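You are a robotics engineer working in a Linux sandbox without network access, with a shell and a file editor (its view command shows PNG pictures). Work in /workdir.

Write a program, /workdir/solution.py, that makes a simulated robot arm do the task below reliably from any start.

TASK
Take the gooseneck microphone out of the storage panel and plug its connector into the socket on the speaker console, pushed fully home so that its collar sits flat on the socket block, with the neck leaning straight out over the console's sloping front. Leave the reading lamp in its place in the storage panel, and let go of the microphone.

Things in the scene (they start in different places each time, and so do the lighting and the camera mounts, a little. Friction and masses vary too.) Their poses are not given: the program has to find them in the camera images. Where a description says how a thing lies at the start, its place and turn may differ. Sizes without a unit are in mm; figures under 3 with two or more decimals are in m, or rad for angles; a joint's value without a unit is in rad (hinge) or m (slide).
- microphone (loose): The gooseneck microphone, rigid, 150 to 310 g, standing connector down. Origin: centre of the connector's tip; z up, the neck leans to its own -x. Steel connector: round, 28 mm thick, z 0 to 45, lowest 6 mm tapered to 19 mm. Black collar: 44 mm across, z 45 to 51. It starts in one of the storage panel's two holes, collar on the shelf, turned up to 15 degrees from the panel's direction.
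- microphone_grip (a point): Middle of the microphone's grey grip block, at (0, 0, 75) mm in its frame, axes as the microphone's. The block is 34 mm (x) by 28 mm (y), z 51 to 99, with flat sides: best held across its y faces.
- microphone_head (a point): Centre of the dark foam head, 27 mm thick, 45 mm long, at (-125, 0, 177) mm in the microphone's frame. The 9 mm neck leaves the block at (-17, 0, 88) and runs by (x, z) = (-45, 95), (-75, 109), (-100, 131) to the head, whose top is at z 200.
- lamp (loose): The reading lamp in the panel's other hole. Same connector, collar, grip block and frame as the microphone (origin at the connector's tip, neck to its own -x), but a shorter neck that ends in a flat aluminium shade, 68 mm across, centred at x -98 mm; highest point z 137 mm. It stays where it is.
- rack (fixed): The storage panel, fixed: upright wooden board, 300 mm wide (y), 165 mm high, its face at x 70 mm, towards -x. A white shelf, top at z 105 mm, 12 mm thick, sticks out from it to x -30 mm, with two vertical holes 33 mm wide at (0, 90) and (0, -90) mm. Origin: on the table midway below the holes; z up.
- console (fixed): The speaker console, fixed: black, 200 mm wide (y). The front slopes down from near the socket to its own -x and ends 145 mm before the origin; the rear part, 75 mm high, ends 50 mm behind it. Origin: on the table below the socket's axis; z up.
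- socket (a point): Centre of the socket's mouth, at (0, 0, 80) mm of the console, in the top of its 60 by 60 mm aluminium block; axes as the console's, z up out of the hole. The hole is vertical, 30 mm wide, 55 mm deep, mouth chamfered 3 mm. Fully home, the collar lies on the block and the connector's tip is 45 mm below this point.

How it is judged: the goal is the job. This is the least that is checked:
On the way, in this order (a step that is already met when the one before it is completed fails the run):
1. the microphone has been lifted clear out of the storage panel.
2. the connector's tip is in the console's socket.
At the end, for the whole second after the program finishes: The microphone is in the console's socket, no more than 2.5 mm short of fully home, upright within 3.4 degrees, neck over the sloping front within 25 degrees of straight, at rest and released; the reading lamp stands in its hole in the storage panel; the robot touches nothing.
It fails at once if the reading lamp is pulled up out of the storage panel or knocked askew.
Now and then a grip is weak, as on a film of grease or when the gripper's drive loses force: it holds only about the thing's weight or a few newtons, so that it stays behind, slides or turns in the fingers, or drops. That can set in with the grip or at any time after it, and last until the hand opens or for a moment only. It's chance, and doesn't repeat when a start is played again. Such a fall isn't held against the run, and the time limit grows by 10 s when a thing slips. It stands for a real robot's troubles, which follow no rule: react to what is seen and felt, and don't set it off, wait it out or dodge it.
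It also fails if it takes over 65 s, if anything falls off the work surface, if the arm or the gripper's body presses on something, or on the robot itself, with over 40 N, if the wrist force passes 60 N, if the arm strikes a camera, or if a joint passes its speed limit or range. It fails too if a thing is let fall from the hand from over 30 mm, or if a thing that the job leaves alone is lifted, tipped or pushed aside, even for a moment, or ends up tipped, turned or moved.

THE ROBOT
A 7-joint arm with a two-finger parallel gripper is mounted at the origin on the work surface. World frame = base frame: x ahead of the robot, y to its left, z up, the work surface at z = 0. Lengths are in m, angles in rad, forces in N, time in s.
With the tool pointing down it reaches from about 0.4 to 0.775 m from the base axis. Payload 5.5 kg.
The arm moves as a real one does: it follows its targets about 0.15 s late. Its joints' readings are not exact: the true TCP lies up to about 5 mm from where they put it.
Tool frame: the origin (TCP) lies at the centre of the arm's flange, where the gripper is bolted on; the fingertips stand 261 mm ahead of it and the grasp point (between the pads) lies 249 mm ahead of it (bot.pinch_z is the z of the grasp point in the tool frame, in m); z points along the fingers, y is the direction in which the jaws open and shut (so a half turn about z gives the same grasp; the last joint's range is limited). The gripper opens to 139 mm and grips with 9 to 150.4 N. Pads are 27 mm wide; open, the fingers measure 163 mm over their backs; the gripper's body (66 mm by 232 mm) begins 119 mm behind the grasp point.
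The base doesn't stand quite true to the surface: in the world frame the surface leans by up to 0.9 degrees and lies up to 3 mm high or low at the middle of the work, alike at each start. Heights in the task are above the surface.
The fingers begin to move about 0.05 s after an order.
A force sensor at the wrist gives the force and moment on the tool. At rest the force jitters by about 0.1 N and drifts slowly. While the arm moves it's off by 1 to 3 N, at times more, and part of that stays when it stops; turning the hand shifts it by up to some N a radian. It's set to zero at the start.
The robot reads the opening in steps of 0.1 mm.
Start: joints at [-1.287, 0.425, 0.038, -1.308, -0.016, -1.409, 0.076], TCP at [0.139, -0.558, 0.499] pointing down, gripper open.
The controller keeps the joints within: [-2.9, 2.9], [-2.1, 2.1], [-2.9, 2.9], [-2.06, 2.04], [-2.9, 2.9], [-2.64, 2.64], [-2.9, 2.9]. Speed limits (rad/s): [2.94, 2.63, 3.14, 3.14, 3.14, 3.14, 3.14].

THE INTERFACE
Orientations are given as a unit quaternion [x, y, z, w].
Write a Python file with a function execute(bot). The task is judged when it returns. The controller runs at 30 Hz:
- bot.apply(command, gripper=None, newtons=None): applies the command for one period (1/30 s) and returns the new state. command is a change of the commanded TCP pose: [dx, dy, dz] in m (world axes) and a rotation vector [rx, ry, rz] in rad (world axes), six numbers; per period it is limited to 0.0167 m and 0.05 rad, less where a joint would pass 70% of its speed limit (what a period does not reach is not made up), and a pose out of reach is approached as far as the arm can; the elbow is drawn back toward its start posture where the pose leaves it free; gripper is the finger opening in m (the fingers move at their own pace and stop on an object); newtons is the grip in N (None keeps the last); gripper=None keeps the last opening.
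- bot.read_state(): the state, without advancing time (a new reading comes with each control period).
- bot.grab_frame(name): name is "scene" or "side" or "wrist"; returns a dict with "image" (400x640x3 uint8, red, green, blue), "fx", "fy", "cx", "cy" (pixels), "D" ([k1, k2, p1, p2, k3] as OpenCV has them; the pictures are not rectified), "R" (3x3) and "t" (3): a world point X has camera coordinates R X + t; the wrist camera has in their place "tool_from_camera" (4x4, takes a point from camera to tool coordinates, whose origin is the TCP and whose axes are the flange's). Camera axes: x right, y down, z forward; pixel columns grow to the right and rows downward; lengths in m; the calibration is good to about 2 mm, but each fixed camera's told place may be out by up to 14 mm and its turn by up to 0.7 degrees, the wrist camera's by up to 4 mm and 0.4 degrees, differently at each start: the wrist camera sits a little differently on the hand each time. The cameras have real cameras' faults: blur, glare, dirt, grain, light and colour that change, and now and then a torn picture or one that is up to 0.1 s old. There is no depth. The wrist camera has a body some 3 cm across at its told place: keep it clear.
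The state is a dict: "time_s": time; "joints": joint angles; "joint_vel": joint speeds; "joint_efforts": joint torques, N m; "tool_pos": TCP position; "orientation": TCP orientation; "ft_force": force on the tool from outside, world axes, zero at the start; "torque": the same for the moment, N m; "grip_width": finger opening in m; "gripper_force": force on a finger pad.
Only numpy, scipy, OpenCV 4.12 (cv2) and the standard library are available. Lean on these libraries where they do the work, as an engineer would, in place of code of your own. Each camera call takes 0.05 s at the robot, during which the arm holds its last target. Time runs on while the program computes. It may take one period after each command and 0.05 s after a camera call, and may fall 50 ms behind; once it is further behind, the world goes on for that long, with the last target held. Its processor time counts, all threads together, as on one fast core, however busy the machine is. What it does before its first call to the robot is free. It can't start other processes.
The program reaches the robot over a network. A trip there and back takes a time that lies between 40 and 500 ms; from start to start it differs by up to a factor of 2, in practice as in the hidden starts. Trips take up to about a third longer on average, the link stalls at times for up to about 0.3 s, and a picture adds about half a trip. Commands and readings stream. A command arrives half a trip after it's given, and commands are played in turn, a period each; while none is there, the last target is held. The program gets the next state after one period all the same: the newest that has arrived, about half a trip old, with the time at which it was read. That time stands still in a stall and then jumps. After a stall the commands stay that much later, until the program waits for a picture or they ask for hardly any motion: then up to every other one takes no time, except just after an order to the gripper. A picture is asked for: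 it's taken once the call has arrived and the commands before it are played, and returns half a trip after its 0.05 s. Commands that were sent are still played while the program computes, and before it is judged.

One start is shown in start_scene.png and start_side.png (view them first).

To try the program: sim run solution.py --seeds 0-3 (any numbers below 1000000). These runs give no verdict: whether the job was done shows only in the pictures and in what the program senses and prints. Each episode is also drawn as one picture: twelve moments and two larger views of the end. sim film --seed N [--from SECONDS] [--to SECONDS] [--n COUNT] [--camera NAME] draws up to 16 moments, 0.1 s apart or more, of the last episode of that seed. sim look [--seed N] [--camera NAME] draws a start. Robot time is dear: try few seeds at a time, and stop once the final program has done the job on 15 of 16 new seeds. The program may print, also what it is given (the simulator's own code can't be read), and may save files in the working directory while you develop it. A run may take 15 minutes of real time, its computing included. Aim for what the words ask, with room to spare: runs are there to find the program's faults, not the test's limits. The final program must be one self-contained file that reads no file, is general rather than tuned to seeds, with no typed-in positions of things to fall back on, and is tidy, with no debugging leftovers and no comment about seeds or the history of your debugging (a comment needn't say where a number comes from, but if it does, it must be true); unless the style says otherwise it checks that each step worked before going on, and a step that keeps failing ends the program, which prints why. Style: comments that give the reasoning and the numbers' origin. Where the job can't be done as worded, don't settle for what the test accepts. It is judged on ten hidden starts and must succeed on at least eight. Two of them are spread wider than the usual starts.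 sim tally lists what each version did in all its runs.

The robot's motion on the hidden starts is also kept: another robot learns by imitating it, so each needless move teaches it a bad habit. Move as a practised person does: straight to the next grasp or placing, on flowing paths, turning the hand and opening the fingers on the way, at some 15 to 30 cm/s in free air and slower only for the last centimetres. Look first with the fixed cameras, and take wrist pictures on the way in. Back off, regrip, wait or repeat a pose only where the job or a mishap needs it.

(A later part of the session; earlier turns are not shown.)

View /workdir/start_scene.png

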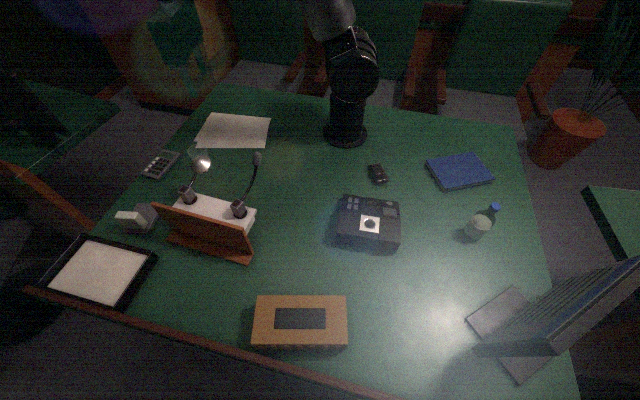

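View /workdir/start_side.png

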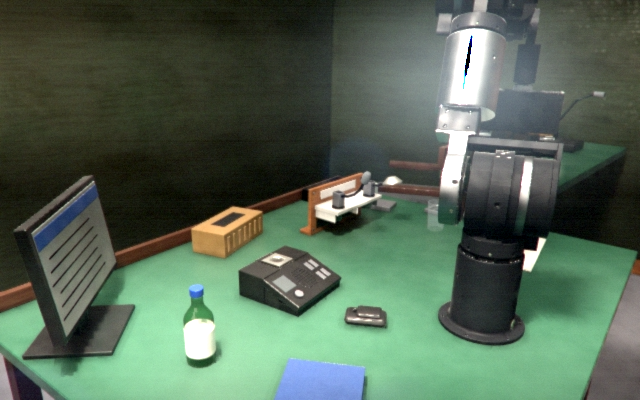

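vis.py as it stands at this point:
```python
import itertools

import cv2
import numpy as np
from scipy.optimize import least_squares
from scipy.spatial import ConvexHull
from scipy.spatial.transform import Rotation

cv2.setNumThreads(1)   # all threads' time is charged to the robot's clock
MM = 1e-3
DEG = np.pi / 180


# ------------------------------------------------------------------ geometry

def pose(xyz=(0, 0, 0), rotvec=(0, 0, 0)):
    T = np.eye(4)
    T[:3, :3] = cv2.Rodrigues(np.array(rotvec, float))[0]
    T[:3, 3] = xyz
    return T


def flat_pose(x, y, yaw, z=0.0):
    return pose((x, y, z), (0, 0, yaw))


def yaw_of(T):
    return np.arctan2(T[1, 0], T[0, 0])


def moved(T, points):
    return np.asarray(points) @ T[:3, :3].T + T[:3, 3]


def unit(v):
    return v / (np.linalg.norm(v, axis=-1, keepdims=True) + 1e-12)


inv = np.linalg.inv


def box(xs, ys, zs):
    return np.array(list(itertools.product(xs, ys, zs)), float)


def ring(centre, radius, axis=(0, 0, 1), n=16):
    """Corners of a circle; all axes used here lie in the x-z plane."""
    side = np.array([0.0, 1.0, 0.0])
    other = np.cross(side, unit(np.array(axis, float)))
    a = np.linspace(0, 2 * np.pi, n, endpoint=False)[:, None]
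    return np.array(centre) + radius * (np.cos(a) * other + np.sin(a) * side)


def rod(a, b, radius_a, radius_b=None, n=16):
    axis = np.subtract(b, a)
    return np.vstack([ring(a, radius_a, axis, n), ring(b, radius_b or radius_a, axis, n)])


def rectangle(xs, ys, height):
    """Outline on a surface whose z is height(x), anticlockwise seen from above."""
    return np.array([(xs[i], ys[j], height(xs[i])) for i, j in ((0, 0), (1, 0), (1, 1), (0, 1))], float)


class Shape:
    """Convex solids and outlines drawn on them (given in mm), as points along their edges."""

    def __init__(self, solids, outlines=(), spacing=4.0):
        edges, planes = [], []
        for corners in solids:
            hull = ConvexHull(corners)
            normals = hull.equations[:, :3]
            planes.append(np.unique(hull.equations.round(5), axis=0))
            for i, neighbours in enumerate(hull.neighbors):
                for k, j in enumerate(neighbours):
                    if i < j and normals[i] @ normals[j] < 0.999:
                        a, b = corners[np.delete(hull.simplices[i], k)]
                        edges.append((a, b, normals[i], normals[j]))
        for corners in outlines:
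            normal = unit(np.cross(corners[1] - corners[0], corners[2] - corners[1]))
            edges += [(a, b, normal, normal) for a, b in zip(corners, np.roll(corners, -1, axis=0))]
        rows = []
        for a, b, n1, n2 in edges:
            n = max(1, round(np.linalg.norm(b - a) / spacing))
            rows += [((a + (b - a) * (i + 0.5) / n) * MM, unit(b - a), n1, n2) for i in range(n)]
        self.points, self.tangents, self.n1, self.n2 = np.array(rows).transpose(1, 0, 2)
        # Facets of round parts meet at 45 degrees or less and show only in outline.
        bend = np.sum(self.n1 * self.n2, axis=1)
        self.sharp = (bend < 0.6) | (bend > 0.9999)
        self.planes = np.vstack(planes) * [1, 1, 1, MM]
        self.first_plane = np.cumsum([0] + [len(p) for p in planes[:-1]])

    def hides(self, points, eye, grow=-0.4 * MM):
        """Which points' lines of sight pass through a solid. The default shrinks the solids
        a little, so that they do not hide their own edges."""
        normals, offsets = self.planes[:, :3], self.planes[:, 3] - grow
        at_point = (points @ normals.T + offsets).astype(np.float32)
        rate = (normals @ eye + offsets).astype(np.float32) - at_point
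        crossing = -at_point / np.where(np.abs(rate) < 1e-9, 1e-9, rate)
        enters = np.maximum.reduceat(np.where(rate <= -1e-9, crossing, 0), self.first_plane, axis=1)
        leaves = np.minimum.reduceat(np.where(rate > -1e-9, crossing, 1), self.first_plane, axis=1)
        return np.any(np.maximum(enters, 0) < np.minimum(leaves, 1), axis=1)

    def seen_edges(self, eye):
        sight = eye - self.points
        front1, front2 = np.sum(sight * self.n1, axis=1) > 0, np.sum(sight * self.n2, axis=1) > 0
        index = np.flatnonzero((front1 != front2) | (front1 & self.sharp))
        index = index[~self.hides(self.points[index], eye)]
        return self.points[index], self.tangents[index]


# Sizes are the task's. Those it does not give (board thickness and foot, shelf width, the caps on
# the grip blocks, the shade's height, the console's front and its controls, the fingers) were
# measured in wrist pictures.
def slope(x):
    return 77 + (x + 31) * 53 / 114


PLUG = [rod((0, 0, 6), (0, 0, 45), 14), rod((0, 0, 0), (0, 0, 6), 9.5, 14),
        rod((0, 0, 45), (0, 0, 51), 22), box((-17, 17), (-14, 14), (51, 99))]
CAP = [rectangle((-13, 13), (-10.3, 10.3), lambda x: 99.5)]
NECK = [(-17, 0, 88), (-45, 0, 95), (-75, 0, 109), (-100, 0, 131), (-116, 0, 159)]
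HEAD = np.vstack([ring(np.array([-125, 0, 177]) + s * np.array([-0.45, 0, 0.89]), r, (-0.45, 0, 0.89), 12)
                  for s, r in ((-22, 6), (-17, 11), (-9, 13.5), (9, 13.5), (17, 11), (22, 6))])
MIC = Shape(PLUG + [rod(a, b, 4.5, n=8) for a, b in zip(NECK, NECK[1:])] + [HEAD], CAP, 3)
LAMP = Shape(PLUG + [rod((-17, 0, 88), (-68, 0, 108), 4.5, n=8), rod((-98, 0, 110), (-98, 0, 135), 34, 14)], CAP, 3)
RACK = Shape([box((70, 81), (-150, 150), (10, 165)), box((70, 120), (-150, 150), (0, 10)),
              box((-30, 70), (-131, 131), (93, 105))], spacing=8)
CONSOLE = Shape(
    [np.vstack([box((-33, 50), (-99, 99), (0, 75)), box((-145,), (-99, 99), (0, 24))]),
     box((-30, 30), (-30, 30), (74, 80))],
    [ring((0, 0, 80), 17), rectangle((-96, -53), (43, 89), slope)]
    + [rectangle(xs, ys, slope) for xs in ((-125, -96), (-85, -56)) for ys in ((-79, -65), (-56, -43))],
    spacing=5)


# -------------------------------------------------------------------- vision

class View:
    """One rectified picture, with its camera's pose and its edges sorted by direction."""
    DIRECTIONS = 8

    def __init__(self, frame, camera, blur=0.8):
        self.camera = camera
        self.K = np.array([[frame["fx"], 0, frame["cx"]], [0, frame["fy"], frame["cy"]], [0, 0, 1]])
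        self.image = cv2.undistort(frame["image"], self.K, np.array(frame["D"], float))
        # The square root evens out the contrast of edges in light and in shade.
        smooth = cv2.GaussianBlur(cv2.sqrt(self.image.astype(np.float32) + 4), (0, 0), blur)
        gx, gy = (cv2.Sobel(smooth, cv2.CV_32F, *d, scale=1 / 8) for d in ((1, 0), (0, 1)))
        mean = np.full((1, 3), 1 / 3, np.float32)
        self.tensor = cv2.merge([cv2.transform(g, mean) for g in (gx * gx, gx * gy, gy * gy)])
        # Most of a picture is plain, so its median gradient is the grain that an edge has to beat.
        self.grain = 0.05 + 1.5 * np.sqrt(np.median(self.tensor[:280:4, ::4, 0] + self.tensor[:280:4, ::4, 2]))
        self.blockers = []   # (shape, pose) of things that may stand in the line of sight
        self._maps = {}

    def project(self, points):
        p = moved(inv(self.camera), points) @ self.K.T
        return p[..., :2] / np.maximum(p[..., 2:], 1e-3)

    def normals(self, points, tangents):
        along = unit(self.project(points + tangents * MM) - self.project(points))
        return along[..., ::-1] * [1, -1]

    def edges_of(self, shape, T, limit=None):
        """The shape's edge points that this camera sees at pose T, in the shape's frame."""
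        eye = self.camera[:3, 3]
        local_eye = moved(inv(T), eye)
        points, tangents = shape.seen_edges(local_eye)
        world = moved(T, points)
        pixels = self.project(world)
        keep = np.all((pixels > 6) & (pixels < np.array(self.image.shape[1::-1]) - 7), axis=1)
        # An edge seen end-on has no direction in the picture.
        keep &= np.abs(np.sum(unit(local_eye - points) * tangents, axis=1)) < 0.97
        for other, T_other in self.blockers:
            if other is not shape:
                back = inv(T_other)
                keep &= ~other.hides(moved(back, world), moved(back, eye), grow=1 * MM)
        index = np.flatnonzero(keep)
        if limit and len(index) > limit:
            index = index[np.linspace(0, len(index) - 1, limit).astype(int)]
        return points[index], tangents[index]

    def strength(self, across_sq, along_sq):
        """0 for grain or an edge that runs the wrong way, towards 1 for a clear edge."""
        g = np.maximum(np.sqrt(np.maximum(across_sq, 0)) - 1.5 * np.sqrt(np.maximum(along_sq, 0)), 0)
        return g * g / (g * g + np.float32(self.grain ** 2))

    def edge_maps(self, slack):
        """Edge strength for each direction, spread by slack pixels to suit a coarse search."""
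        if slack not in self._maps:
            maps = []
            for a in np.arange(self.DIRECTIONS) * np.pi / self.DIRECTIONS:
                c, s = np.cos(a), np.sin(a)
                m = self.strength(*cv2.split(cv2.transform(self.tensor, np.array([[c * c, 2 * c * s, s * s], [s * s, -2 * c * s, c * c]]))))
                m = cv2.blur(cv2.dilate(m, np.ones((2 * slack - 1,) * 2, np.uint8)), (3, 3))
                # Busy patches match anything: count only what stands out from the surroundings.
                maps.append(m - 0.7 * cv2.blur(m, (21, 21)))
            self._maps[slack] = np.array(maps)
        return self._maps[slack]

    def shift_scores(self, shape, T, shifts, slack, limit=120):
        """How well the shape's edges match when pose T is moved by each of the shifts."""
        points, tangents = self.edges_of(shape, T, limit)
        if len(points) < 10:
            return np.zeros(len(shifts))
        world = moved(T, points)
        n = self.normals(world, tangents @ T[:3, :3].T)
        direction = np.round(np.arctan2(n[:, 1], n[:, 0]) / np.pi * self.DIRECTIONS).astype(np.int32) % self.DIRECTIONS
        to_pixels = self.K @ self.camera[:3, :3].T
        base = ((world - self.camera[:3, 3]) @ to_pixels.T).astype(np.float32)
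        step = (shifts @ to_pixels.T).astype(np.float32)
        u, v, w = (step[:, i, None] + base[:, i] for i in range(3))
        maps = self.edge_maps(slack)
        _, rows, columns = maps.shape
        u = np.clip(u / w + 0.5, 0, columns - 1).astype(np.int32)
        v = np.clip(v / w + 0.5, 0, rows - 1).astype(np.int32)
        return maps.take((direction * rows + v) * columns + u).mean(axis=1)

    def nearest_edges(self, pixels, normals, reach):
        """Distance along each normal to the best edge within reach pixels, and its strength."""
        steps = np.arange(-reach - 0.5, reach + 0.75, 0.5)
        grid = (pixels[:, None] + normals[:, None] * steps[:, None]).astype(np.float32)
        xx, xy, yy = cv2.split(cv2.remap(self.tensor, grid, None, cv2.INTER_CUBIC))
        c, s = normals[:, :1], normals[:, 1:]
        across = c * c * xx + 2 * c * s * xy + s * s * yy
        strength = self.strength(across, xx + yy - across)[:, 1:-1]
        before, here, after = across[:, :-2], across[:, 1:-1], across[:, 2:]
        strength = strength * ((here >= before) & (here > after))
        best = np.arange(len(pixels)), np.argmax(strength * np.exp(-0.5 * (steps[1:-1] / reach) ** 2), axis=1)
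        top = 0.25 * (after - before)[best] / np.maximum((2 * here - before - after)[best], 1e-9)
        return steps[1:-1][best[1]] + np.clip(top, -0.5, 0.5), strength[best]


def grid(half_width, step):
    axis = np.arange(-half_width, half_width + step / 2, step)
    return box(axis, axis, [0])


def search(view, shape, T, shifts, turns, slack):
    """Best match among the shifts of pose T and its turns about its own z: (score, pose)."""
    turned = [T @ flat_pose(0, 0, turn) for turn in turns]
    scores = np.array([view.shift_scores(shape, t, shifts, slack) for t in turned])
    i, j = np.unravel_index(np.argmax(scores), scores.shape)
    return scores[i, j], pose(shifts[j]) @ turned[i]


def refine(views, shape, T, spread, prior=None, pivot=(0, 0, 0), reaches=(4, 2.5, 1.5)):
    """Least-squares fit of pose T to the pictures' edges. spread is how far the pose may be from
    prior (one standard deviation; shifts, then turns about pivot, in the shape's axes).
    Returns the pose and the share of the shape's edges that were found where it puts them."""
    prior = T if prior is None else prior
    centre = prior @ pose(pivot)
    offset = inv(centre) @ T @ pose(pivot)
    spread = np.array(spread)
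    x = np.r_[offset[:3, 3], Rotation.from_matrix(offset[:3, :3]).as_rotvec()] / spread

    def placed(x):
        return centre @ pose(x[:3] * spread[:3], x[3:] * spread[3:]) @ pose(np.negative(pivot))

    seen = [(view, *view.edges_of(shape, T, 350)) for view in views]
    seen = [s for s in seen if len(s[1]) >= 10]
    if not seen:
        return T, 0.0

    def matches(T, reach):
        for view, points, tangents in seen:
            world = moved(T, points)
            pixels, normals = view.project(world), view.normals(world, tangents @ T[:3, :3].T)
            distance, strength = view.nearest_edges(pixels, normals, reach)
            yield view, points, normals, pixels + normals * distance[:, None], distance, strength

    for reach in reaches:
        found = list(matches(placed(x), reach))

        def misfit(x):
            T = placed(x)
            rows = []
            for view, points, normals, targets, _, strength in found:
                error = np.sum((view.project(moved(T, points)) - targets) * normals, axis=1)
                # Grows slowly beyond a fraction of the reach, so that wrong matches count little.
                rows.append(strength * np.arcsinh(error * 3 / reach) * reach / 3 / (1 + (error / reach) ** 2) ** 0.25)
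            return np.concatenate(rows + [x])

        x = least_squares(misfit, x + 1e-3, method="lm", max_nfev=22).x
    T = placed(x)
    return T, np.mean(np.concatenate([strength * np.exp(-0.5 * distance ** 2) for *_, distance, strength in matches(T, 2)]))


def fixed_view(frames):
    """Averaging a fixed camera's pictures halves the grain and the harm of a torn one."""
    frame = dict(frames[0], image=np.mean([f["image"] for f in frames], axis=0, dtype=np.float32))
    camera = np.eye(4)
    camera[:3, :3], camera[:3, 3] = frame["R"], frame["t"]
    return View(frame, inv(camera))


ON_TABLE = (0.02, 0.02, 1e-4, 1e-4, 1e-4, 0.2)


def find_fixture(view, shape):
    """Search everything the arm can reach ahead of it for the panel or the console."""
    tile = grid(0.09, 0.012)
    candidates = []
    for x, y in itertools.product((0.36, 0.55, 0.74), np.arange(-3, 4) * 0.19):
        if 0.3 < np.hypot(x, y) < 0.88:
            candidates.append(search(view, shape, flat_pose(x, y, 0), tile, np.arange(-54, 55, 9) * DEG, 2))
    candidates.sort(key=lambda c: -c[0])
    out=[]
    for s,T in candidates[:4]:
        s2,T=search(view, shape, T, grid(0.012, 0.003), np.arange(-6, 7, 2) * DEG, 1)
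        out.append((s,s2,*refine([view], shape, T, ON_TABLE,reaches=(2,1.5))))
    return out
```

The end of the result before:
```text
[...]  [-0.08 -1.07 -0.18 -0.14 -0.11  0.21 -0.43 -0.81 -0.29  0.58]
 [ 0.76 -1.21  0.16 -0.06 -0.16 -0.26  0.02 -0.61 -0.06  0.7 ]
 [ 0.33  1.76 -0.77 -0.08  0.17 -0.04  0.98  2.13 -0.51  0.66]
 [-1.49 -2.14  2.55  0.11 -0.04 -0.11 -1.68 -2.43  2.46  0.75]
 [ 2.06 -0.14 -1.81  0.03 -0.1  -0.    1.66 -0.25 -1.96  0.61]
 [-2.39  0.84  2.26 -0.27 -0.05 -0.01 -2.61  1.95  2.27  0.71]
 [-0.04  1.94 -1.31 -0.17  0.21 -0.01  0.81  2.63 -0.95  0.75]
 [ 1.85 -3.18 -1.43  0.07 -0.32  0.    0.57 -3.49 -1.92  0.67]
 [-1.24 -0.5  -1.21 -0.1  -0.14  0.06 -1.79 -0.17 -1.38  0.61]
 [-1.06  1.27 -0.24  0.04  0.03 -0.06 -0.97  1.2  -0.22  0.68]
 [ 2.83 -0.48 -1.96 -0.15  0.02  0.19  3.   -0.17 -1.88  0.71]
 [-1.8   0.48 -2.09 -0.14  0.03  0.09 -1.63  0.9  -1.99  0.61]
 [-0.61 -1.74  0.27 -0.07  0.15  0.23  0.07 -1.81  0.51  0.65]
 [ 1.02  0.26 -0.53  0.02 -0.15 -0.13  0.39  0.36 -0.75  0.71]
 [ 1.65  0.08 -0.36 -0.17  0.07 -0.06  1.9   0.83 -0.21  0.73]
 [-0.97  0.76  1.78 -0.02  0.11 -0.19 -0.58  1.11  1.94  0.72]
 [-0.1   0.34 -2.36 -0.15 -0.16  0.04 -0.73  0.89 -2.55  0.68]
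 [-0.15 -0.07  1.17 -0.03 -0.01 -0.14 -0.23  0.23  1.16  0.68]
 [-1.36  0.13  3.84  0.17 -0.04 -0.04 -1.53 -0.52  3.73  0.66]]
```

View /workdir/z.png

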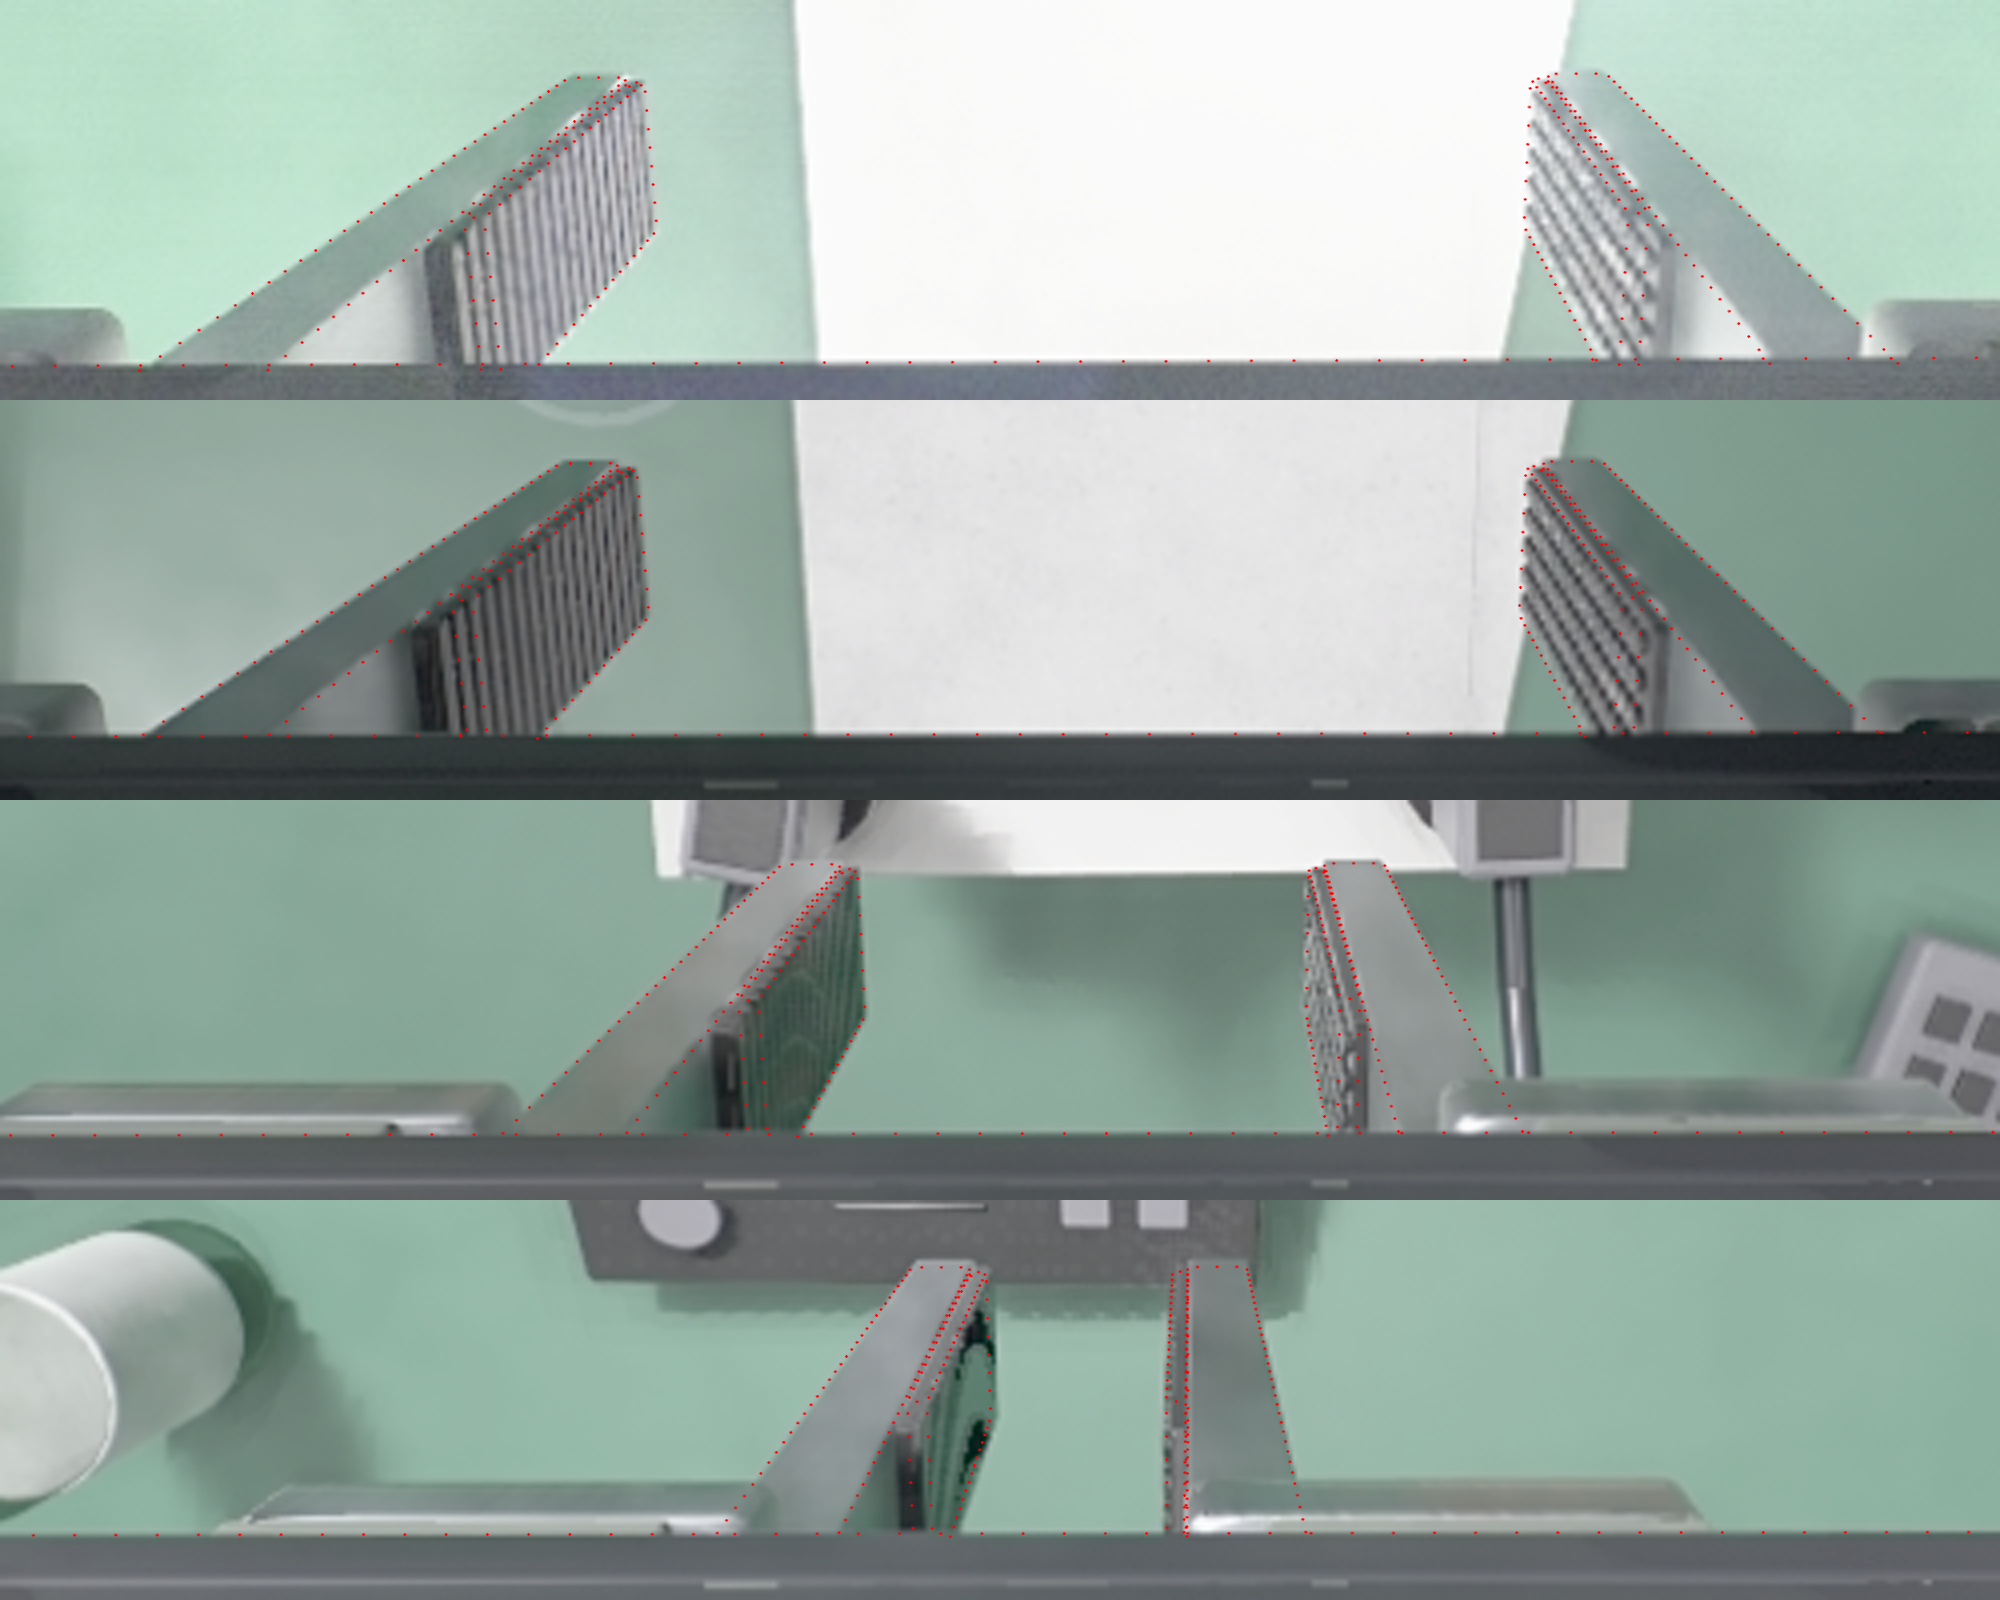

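```bash
cd /workdir; python3 - <<'E'
s=open('vis.py').read()
s=s[:s.index('def find_fixture')]
s=s.replace('''def search(view, shape, T, shifts, turns, slack):
    """Best match among the shifts of pose T and its turns about its own z: (score, pose)."""
    turned = [T @ flat_pose(0, 0, turn) for turn in turns]
    scores = np.array([view.shift_scores(shape, t, shifts, slack) for t in turned])
    i, j = np.unravel_index(np.argmax(scores), scores.shape)
    return scores[i, j], pose(shifts[j]) @ turned[i]
''','''def turns(T, half_range, step, axis=(0, 0, 1), pivot=(0, 0, 0)):
    """Pose T turned about one of its own axes, in steps (degrees) to either side."""
    return [T @ pose(pivot, np.multiply(axis, angle * DEG)) @ pose(np.negative(pivot))
            for angle in np.arange(-half_range, half_range + step / 2, step)]


def search(view, shape, poses, shifts, slack):
    """Best match among all shifts of all poses: (score, pose)."""
    scores = np.array([view.shift_scores(shape, T, shifts, slack) for T in poses])
    i, j = np.unravel_index(np.argmax(scores), scores.shape)
    return scores[i, j], pose(shifts[j]) @ poses[i]
''')
s=s.replace('''

# -------------------------------------------------------------------- vision''','''BODY = Shape([box((-33, 33), (-116, 116), (20, 123))])
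# One finger each, in a frame on its pad's face.
FINGERS = {side: Shape([np.vstack([box((-13.4, 13.4), (3.3 * side, 12.6 * side), (261,)),
                                   box((-13.4, 13.4), (3.3 * side, 15.8 * side), (160,))]),
                        box((-12.5, 12.5), (0.7 * side, 3.3 * side), (195, 261))], spacing=3)
           for side in (1, -1)}


# -------------------------------------------------------------------- vision''')
open('vis.py','w').write(s)
E
python3 - <<'E'
s=open('/workdir/vis.py').read()
a=s.index('BODY = Shape');b=s.index('# -------------------------------------------------------------------- vision')
s=s[:a]+'''

def hand_shape(opening):
    """The gripper's body, fingers and pads in the tool frame."""
    solids = [box((-33, 33), (-116, 116), (20, 123))]
    for side in (1, -1):
        face, inner, tip, root = side * (opening / MM / 2 + np.array([0.7, 3.3, 12.6, 15.8]))
        solids += [np.vstack([box((-13.4, 13.4), (inner, tip), (261,)), box((-13.4, 13.4), (inner, root), (160,))]),
                   box((-12.5, 12.5), (face, inner), (195, 261))]
    return Shape(solids, spacing=3)


'''+s[b:]
open('/workdir/vis.py','w').write(s)
E
cat > per.py <<'E'
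def find_fixture(view, shape):
    """Search the table ahead of the arm, as far as it reaches, for the panel or the console."""
    tile = grid(0.09, 0.012)
    found = [search(view, shape, turns(flat_pose(x, y, 0), 45, 9), tile, 2)
             for x, y in itertools.product((0.36, 0.55, 0.74), np.arange(-2, 3) * 0.19)]
    found.sort(key=lambda f: -f[0])
    found = [search(view, shape, turns(T, 6, 2), grid(0.012, 0.003), 1) for _, T in found[:3]]
    return refine([view], shape, max(found, key=lambda f: f[0])[1], ON_TABLE, reaches=(2, 1.5))


def relocate(view, shape, T, radius):
    """Correct a fixture's pose in a wrist picture. Height and lean are free too: the table is up
    to 3 mm and 0.9 degrees out, and the arm's readings up to 5 mm."""
    level = flat_pose(T[0, 3], T[1, 3], yaw_of(T))
    _, T = search(view, shape, turns(level, 4, 2), grid(radius, 0.003), 2)
    return refine([view], shape, T, (0.05, 0.05, 0.005, 0.5 * DEG, 0.5 * DEG, 0.3), pivot=(0, 0, 0.08))


def find_microphone(view, rack):
    """Try both ways of putting microphone and lamp in the panel's holes.
    Returns the microphone's pose, the lamp's, and by how much the better way wins."""
    ways = []
    for side in (1, -1):
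        fits = [search(view, shape, turns(rack @ pose((0, 0.09 * s, 0.06)), 21, 3), grid(0.003, 0.0015), 1)
                for shape, s in ((MIC, side), (LAMP, -side))]
        ways.append((fits[0][0] + fits[1][0], fits[0][1], fits[1][1]))
    worse, better = sorted(ways, key=lambda w: w[0])
    return better[1], better[2], better[0] - worse[0]


def calibrate_wrist_camera(frame, opening):
    """The hand is in every wrist picture and its shape is known, which shows how the camera really sits."""
    told = np.array(frame["tool_from_camera"])
    view, hand = View(frame, told), hand_shape(opening)
    _, T = search(view, hand, [np.eye(4)], grid(0.005, 0.0005), 1)
    T, match = refine([view], hand, T, [0.002] * 3 + [0.2 * DEG] * 3, prior=np.eye(4), pivot=told[:3, 3])
    return inv(T) @ told if match > 0.4 else told


E
cat > ctl.py <<'E'
from scipy.ndimage import convolve1d
PERIOD=1/30
DOWN=pose(rotvec=(np.pi,0,0))
GRIP=np.array([0,0,.075])
def rotvec(R): return Rotation.from_matrix(R[:3,:3]).as_rotvec()
class Arm:
    def __init__(self,bot):
        self.bot=bot; self.state=bot.read_state(); self.target=self.tool
    @property
    def tool(self):
        return pose(self.state['tool_pos'],Rotation.from_quat(self.state['orientation']).as_rotvec())
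    def step(self,T=None,opening=None,newtons=None):
        T=self.target if T is None else T
        self.state=self.bot.apply(np.r_[T[:3,3]-self.target[:3,3],rotvec(T@inv(self.target))],opening,newtons); self.target=T
    def follow(self,legs,opening=None,ease=.4):
        start=self.target; knots=[np.r_[start[:3,3],0,0,0]];times=[0]
        for T,speed in legs:
            knots.append(np.r_[T[:3,3],rotvec(T@inv(start))]); d=knots[-1]-knots[-2]
            times.append(times[-1]+max(np.linalg.norm(d[:3])/speed,np.linalg.norm(d[3:])/.9,1e-3))
        t=np.arange(-ease/2,times[-1]+ease/2+PERIOD,PERIOD); w=np.hanning(round(ease/PERIOD)+1)
        path=convolve1d(np.column_stack([np.interp(t,times,k) for k in np.transpose(knots)]),w/w.sum(),axis=0,mode='nearest')
        for p in path[1:]:
            T=pose(rotvec=p[3:])@start;T[:3,3]=p[:3];self.step(T,opening)
    def settle(self):
        last=[self.state]
        for i in range(30):
            self.step(); last.append(self.state)
            if len(last)>3 and self.state['time_s']>last[-3]['time_s'] and np.linalg.norm(self.state['tool_pos']-last[-3]['tool_pos'])<.0006: break
def execute(bot):
    arm=Arm(bot)
    HO=hand_shape(.07);HC=hand_shape(.028)
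    f=bot.grab_frame('scene');w=bot.grab_frame('wrist');v=fixed_view([f,bot.grab_frame('scene')])
    cam=calibrate_wrist_camera(w,arm.state['grip_width'])
    rack,m1=find_fixture(v,RACK);con,m2=find_fixture(v,CONSOLE);v.blockers=[(RACK,rack)]
    mic,lamp,mar=find_microphone(v,rack)
    print('scene',m1,m2,mar,bot.read_state()['time_s'])
    def look(hand):
        arm.settle();f=bot.grab_frame('wrist');arm.state=bot.read_state();v=View(f,arm.tool@cam);v.blockers=[(hand,arm.tool)];return v
    held=inv(pose(GRIP)@DOWN@pose((0,0,-bot.pinch_z)))
    L=mic@pose((-.055,0,.165))@inv(held)
    via=pose((arm.target[:3,3]+L[:3,3])/2);via[2,3]=L[2,3];via[:2,3]*=max(1,.46/np.hypot(*via[:2,3]));via[:3,:3]=(pose(rotvec=rotvec(L@inv(arm.target))/2)@arm.target)[:3,:3]
    arm.follow([(via,.28),(L,.28)],.07,.6)
    v=look(HO)
    r0=rack;rack,m1=relocate(v,RACK,rack,.036);v.blockers.append((RACK,rack))
    mic,lamp,mar=find_microphone(v,rack)
    mic,m2=refine([v],MIC,mic,(.003,.003,.0005,.5*DEG,.5*DEG,.1),pivot=(0,0,.045))
    print('rack',m1,m2,mar,(rack-r0)[:3,3]*1e3,rotvec(rack)/DEG,(inv(rack)@mic)[:3,3]*1e3,rotvec(inv(rack)@mic)/DEG,arm.state['time_s'])
    note(v,[(RACK,rack),(MIC,mic),(LAMP,lamp)])
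    G=mic@inv(held)
    arm.follow([(pose((0,0,.06))@G,.22),(pose((0,0,.015))@G,.15),(G,.07)])
    arm.settle()
    print('at grasp',(inv(G)@arm.tool)[:3,3]*1e3,rotvec(inv(G)@arm.tool)/DEG)
    for i in range(16): arm.step(None,0,35)
    v=look(HC);T,m=refine([v],MIC,arm.tool@held,(.003,.001,.003,.5*DEG,2*DEG,.5*DEG),pivot=GRIP);note(v,[(MIC,T)])
    d=inv(arm.tool@held)@T;print('held',m,d[:3,3]*1e3,rotvec(d)/DEG,arm.state['grip_width'],arm.state['ft_force'])
    con[:2,3]+=(rack-r0)[:2,3]
    L=con@pose((-.025,0,.12))@inv(held);U=pose((0,0,.17))@G;M=pose((0,0,U[2,3]-L[2,3]))@L;M[:3,3]=.65*M[:3,3]+.35*U[:3,3]
    arm.follow([(pose((0,0,.05))@G,.1),(U,.22),(M,.25),(L,.2)],ease=.5)
    v=look(HC);T,m=refine([v],MIC,arm.tool@held,(.003,.001,.003,.5*DEG,2*DEG,.5*DEG),pivot=GRIP)
    d=inv(arm.tool@held)@T;print('held',m,d[:3,3]*1e3,rotvec(d)/DEG,arm.state['grip_width'],arm.state['ft_force'])
    v.blockers.append((MIC,T));c0=con;con,m=relocate(v,CONSOLE,con,.03);note(v,[(MIC,T),(CONSOLE,con)])
    print('console',m,(con-c0)[:3,3]*1e3,rotvec(con)/DEG)
    held=inv(arm.tool)@T
    f0=arm.state['ft_force']
    arm.follow([(con@pose((0,0,.09))@inv(held),.08)]);arm.settle()
    for i in range(200):
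        arm.step(pose(con[:3,2]*-.0006)@arm.target);f=arm.state['ft_force']-f0
        print(round(arm.state['time_s'],2),np.round((inv(con)@arm.target@held)[:3,3]*1e3,1),np.round((inv(con)@arm.tool@held)[:3,3]*1e3,1),np.round(f,1),round(arm.state['gripper_force'],1)) if i%3==0 or f[2]>5 else 0
        if np.linalg.norm(f)>18: break
    for i in range(10):
        arm.step();print(np.round((inv(con)@arm.target@held)[:3,3]*1e3,1),np.round((inv(con)@arm.tool@held)[:3,3]*1e3,1),np.round(arm.state['ft_force']-f0,1))
    for i in range(12): arm.step(None,.07)
    arm.follow([(pose((0,0,.07))@arm.target,.15)])
    v=look(HO);T,m=refine([v],MIC,con@pose((0,0,.035)),(.003,.003,.003,1*DEG,2*DEG,5*DEG),pivot=GRIP);note(v,[(MIC,T)]);print(m,(inv(con)@T)[:3,3]*1e3,rotvec(inv(con)@T)/DEG)
E
cat > dev_tail.py <<'E'

import pickle as _pk, time as _tm
_execute=execute
_rec={'frames':[],'states':[],'notes':[]}
def note(v,items): _rec['notes'].append((v.image,v.K,v.camera,[(next(k for k,g in globals().items() if g is s),T) for s,T in items]))
class _Bot:
    def __init__(s,b): s.b=b;s.pinch_z=b.pinch_z
    def read_state(s): return s.b.read_state()
    def apply(s,c,gripper=None,newtons=None):
        r=s.b.apply(c,gripper,newtons);_rec['states'].append((np.array(c),gripper,r));return r
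    def grab_frame(s,n):
        f=s.b.grab_frame(n);_rec['frames'].append((n,f,s.b.read_state()));return f
def execute(bot):
    np.set_printoptions(precision=2,suppress=True,linewidth=200)
    try: _execute(_Bot(bot))
    finally:
        name=f'd/r{_tm.time_ns()}.pkl';_pk.dump(_rec,open(name,'wb'));print(name)
E
cat > shownotes.py <<'E'
import sys,pickle
exec(open('dev.py').read().split('import pickle as _pk')[0])
rows=[]
for fn in sys.argv[1:]:
    for im,K,cam,items in pickle.load(open(fn,'rb'))['notes']:
        v=View(dict(image=im,fx=K[0,0],fy=K[1,1],cx=K[0,2],cy=K[1,2],D=[0]*5),cam)
        o=cv2.resize(im[20:300,100:500,::-1].astype('u1'),None,fx=1.2,fy=1.2,interpolation=cv2.INTER_CUBIC)
        for n,T in items:
            p,_=v.edges_of(globals()[n],T)
            for u in (v.project(moved(T,p))+.5-(100,20))*1.2-.5: cv2.circle(o,(int(u[0]*8),int(u[1]*8)),3,(0,0,255),-1,cv2.LINE_AA,3)
        rows.append(o)
while len(rows)%4: rows.append(rows[0]*0)
cv2.imwrite('z.png',np.vstack([np.hstack(rows[i:i+4]) for i in range(0,len(rows),4)]))
E
cat vis.py per.py ctl.py dev_tail.py > dev.py; time sim run dev.py --seeds 0-1; python3 shownotes.py $(ls d/r*|tail -2)
```

View /workdir/z.png

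```text
seed 0: stopped at 17.59 s: the force at the wrist passed 60 N (17.59 s, 0.62 s of it while the program computed)
  peaks (forces smoothed over 0.04 s; joint_speed as a share of its limit): {'wrist_N': 61.1, 'joint_speed': 0.17}
  printed:
    scene 0.4256375646709118 0.6328599040216303 0.16337276 0.6583
    rack 0.7307815900504747 0.6988579922478348 0.13010776 [ 4.31 -0.96 -0.98] [  0.1   -0.03 -11.03] [ 0.33 90.46 59.75] [-0.04  0.62  9.74] 5.325
    at grasp [-0.42  0.08 -0.45] [-0.05  0.   -0.01]
    held 0.617627649360133 [-1.27 -0.66  0.75] [-0.25  1.12 -0.03] 0.027861 [-2.66 -1.42  6.08]
    held 0.6014104182698601 [-2.69 -0.32 -5.31] [-0.29  0.16  0.04] 0.027861 [-0.75 -0.15 -2.82]
    console 0.6671091549131364 [ 3.15 11.89  1.49] [0.03 0.66 7.24]
    14.02 [-0.  -0.  89.4] [ 0.1  0.2 90.2] [-0.4 -0.2  0.4] 34.9
    14.12 [ 0.   0.  87.6] [ 0.5  0.6 90.1] [-0.1 -0.1  0.2] 34.9
    14.21 [ 0.  -0.  85.8] [ 0.4  0.6 89.8] [-0.3 -0.1  0.5] 34.9
    14.31 [ 0.  0. 84.] [ 0.4  0.3 88.5] [-0.3 -0.1  0.1] 34.9
    14.41 [ 0.   0.  82.2] [ 0.4  0.1 87. ] [ 0.1 -0.5  0.3] 34.9
    14.51 [ 0.   0.  80.4] [ 0.3 -0.  85.1] [-0.1 -0.2  0.8] 34.9
    14.61 [ 0.   0.  78.6] [ 0.2  0.  82.8] [-0.1 -0.6  0.2] 34.9
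    14.71 [ 0.   0.  76.8] [ 0.1  0.  80.7] [-0.2 -0.3  0. ] 34.9
    14.82 [ 0.  0. 75.] [ 0.1  0.  78.6] [-0.3 -0.1  0.3] 34.9
    14.91 [ 0.   0.  73.2] [ 0.1  0.  77. ] [-0.4 -0.6 -0.3] 34.9
    15.01 [ 0.   0.  71.4] [ 0.1  0.  75.2] [-0.5 -0.5 -0.1] 34.9
    15.11 [ 0.   0.  69.6] [ 0.1  0.  73.4] [-0.3  0.   0.3] 34.9
    15.21 [ 0.   0.  67.8] [-0.3 -0.2 71.6] [-2.1 -1.2  0.9] 34.9
    15.31 [ 0.  0. 66.] [-0.5 -0.2 69.7] [-2.6 -0.9  0.4] 34.9
    15.42 [ 0.   0.  64.2] [-0.5 -0.2 67.7] [-3.2 -1.2  1.2] 34.9
    15.51 [ 0.   0.  62.4] [-0.5 -0.1 66.1] [-3.5 -1.3  1.1] 34.9
    15.61 [ 0.   0.  60.6] [-0.4 -0.1 64.3] [-3.5 -1.4  1.1] 34.9
    15.72 [ 0.   0.  58.8] [-0.4 -0.1 62.4] [-4.  -1.2  1.7] 34.9
    15.82 [ 0.  0. 57.] [-0.3 -0.1 60.6] [-4.7 -1.5  1.5] 34.9
    15.91 [ 0.   0.  55.2] [-0.3 -0.1 58.9] [-4.9 -1.2  1.2] 34.9
    16.02 [ 0.   0.  53.4] [-0.3 -0.1 57. ] [-5.3 -1.8  1.5] 34.9
    16.12 [ 0.   0.  51.6] [-0.3 -0.1 55.2] [-4.8 -1.7  1.7] 34.9
    16.21 [ 0.   0.  49.8] [-0.3 -0.1 53.5] [-5.  -2.2  1.3] 34.9
    16.31 [ 0.  0. 48.] [-0.3 -0.1 51.7] [-5.2 -2.3  1.7] 34.9
    16.4 [ 0.   0.  46.2] [-0.3 -0.1 50.1] [-5.7 -2.4  1.8] 34.9
    16.51 [ 0.   0.  44.4] [-0.2 -0.1 48.1] [-4.9 -1.9  1.6] 34.9
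    16.62 [ 0.   0.  42.6] [-0.2 -0.1 46.7] [-5.2 -2.4  1.5] 34.9
    16.71 [ 0.   0.  40.8] [-0.2 -0.1 45.5] [-5.6 -2.   1.8] 34.9
    16.81 [ 0.  0. 39.] [-0.2 -0.1 43.8] [-5.4 -2.4  1.9] 34.9
    16.92 [ 0.   0.  37.2] [-0.2 -0.1 41.8] [-5.4 -3.   1.5] 34.9
    17.02 [ 0.   0.  35.4] [-0.2 -0.1 40. ] [-5.7 -3.3  2.1] 34.9
    17.12 [ 0.   0.  33.6] [-0.1 -0.1 38.2] [-5.7 -3.1  2.5] 34.9
    17.22 [ 0.   0.  31.8] [-0.1 -0.1 36.4] [-6.  -3.8  1.7] 34.9
    17.31 [ 0.  0. 30.] [-0.1 -0.1 34.8] [-6.6 -4.   1.9] 34.9
    17.41 [ 0.   0.  28.2] [-0.1 -0.1 33.1] [-9.2  1.9 23.2] 34.9
    [ 0.   0.  28.2] [-0.1 -0.1 33. ] [-9.6  3.4 37.4]
    [ 0.   0.  28.2] [-0.1 -0.1 33. ] [-12.6   5.3  38.9]
    [ 0.   0.  28.2] [-0.1 -0.1 33. ] [-14.    6.9  46.3]
    [ 0.   0.  28.2] [-0.1 -0.1 32.9] [-15.9   9.6  57. ]
    d/r1799214819385501504.pkl
seed 1: stopped at 16.47 s: the force at the wrist passed 60 N (16.47 s, 0.88 s of it while the program computed)
  peaks (forces smoothed over 0.04 s; joint_speed as a share of its limit): {'wrist_N': 60.17, 'joint_speed': 0.22}
  printed:
    scene 0.7030479161595097 0.7238901190625787 0.2505647 0.8
    rack 0.7154786184141062 0.714743254020871 0.19050556 [-12.8    0.56   2.76] [-0.44  0.29  2.16] [  0.01 -90.44  59.86] [ 0.17 -0.05  8.14] 3.5167
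    at grasp [-0.12 -0.13 -0.84] [-0.01  0.03  0.01]
    held 0.5459517577184031 [-0.57 -0.55  0.02] [-0.04  0.14 -0.15] 0.027972 [-0.71  1.3   1.1 ]
    held 0.16300070614701745 [ 2.68 -0.06  0.36] [-0.01 -1.76  0.01] 0.000444 [0.32 0.47 0.04]
    console 0.8024047050070481 [-4.44  1.04 -2.58] [-0.14  1.44  1.12]
    12.11 [ 0.  -0.  89.4] [ 0.5 -0.8 90.6] [ 0.  -0.  -0.2] 0.0
    12.21 [ 0.  -0.  87.6] [ 0.5 -0.4 91. ] [0.1 0.4 0.4] 0.0
    12.31 [ 0.  -0.  85.8] [-0.1 -0.3 90.2] [-0.3  0.   0.3] 0.0
    12.4 [ 0. -0. 84.] [ 0.5  0.2 88.7] [ 0.2 -0.   0.6] 0.0
    12.51 [-0.  -0.  82.2] [ 0.3  0.2 86.2] [-0.5  0.4  0.9] 0.0
    12.61 [-0.  -0.  80.4] [ 0.1  0.1 84.1] [-0.1  0.5  0.3] 0.0
    12.71 [-0.  -0.  78.6] [ 0.1  0.1 82.3] [-0.2 -0.   0.7] 0.0
    12.81 [-0.  -0.  76.8] [ 0.1  0.  80.5] [-0.2  0.4  0. ] 0.0
    12.91 [-0. -0. 75.] [ 0.1  0.  78.7] [0.4 0.2 0.1] 0.0
    13.01 [-0.  -0.  73.2] [ 0.1  0.  76.8] [-0.1 -0.4  0.4] 0.0
    13.11 [-0.  -0.  71.4] [ 0.1  0.  75. ] [-0.1  0.7  0.3] 0.0
    13.21 [-0.  -0.  69.6] [ 0.1  0.  73.2] [0.  0.3 0.7] 0.0
    13.31 [-0.  -0.  67.8] [ 0.1  0.  71.4] [0.4 0.6 0. ] 0.0
    13.41 [-0. -0. 66.] [ 0.1  0.  69.6] [-0.1 -0.1 -0.1] 0.0
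    13.51 [-0.  -0.  64.2] [ 0.1  0.  67.8] [-0.1  0.3  0.3] 0.0
    13.61 [-0.  -0.  62.4] [ 0.1  0.  66. ] [ 0.1 -0.1  0. ] 0.0
    13.71 [-0.  -0.  60.6] [ 0.1  0.  64.2] [-0.2  0.2 -0.2] 0.0
    13.81 [-0.  -0.  58.8] [ 0.1  0.  62.4] [ 0.3 -0.1 -0.3] 0.0
    13.91 [-0. -0. 57.] [ 0.1  0.  60.6] [ 0.   0.1 -0.2] 0.0
    14.01 [-0.  -0.  55.2] [ 0.1  0.  58.8] [ 0.1 -0.1 -0. ] 0.0
    14.11 [-0.  -0.  53.4] [ 0.1  0.  57. ] [0.  0.1 0.2] 0.0
    14.21 [-0.  -0.  51.6] [ 0.1  0.  55.2] [-0.   0.1  0.5] 0.0
    14.31 [-0.  -0.  49.8] [ 0.1  0.  53.4] [-0.1  0.1  0.1] 0.0
    14.4 [-0. -0. 48.] [ 0.1  0.  51.7] [-0.2  0.3  0.3] 0.0
    14.51 [-0.  -0.  46.2] [ 0.1  0.  49.8] [-0.2  0.6 -0.4] 0.0
    14.61 [-0.  -0.  44.4] [ 0.1  0.  48. ] [0.1 0.5 0.1] 0.0
    14.71 [-0.  -0.  42.6] [ 0.1  0.  46.2] [-0.   0.4  0.2] 0.0
    14.81 [-0.  -0.  40.8] [ 0.1  0.  44.4] [ 0.   0.1 -0.2] 0.0
    14.91 [-0. -0. 39.] [ 0.1  0.  42.6] [-0.1  0.2  0.3] 0.0
    15.01 [-0.  -0.  37.2] [ 0.1  0.  40.8] [-0.  -0.3  0.3] 0.0
    15.11 [-0.  -0.  35.4] [ 0.1  0.  39. ] [-0.1 -0.4  0.2] 0.0
    15.21 [-0.  -0.  33.6] [ 0.1  0.  37.2] [-0.3 -0.1 -0.4] 0.0
    15.31 [-0.  -0.  31.8] [ 0.1  0.  35.4] [-0.2  0.4 -0.4] 0.0
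    15.41 [-0. -0. 30.] [ 0.1  0.  33.6] [0.3 0.1 0.3] 0.0
    15.51 [-0.  -0.  28.2] [ 0.1  0.  31.8] [0.2 0.4 0.1] 0.0
    15.61 [-0.  -0.  26.4] [ 0.1  0.  30. ] [-0.2  0.1 -0.2] 0.0
    15.71 [-0.  -0.  24.6] [ 0.1  0.  28.2] [-0.5  0.2 -0.2] 0.0
    15.81 [-0.  -0.  22.8] [ 0.1  0.  26.4] [ 0.1  0.4 -0.3] 0.0
    15.91 [-0. -0. 21.] [ 0.1  0.  24.6] [-0.2  0.3 -0.2] 0.0
    16.01 [-0.  -0.  19.2] [ 0.1  0.  22.8] [-0.1 -0.3  0.2] 0.0
    16.11 [-0.  -0.  17.4] [ 0.1  0.  21. ] [-0.5 -0.4 -0.1] 0.0
    16.21 [-0.  -0.  15.6] [ 0.2  0.  19.3] [-1.1  0.2  7.4] 3.9
    16.24 [-0. -0. 15.] [ 0.3  0.  18.9] [-2.3  0.6 15.3] 7.7
    16.27 [-0.  -0.  14.4] [ 0.4  0.  18.5] [-4.7  0.3 23.8] 11.9
    [-0.  -0.  14.4] [ 0.1 -0.  18.2] [-8.2  1.6 26.7]
    [-0.  -0.  14.4] [ 0.   0.1 18. ] [-8.7 -0.8 46.1]
    [-0.  -0.  14.4] [ 0.   0.1 17.9] [-10.6  -0.3  54.8]
    [-0.  -0.  14.4] [ 0.1  0.1 17.9] [-12.   -0.9  58.9]
    [-0.  -0.  14.4] [ 0.1  0.1 17.9] [-12.8  -1.3  60.1]
    d/r1799214827083781393.pkl
seed 0 drawn, picture: /workdir/pics/film_27_0.png
seed 1 drawn, picture: /workdir/pics/film_27_1.png
2 run

real	0m34.655s
user	0m0.041s
sys	0m0.005s
```

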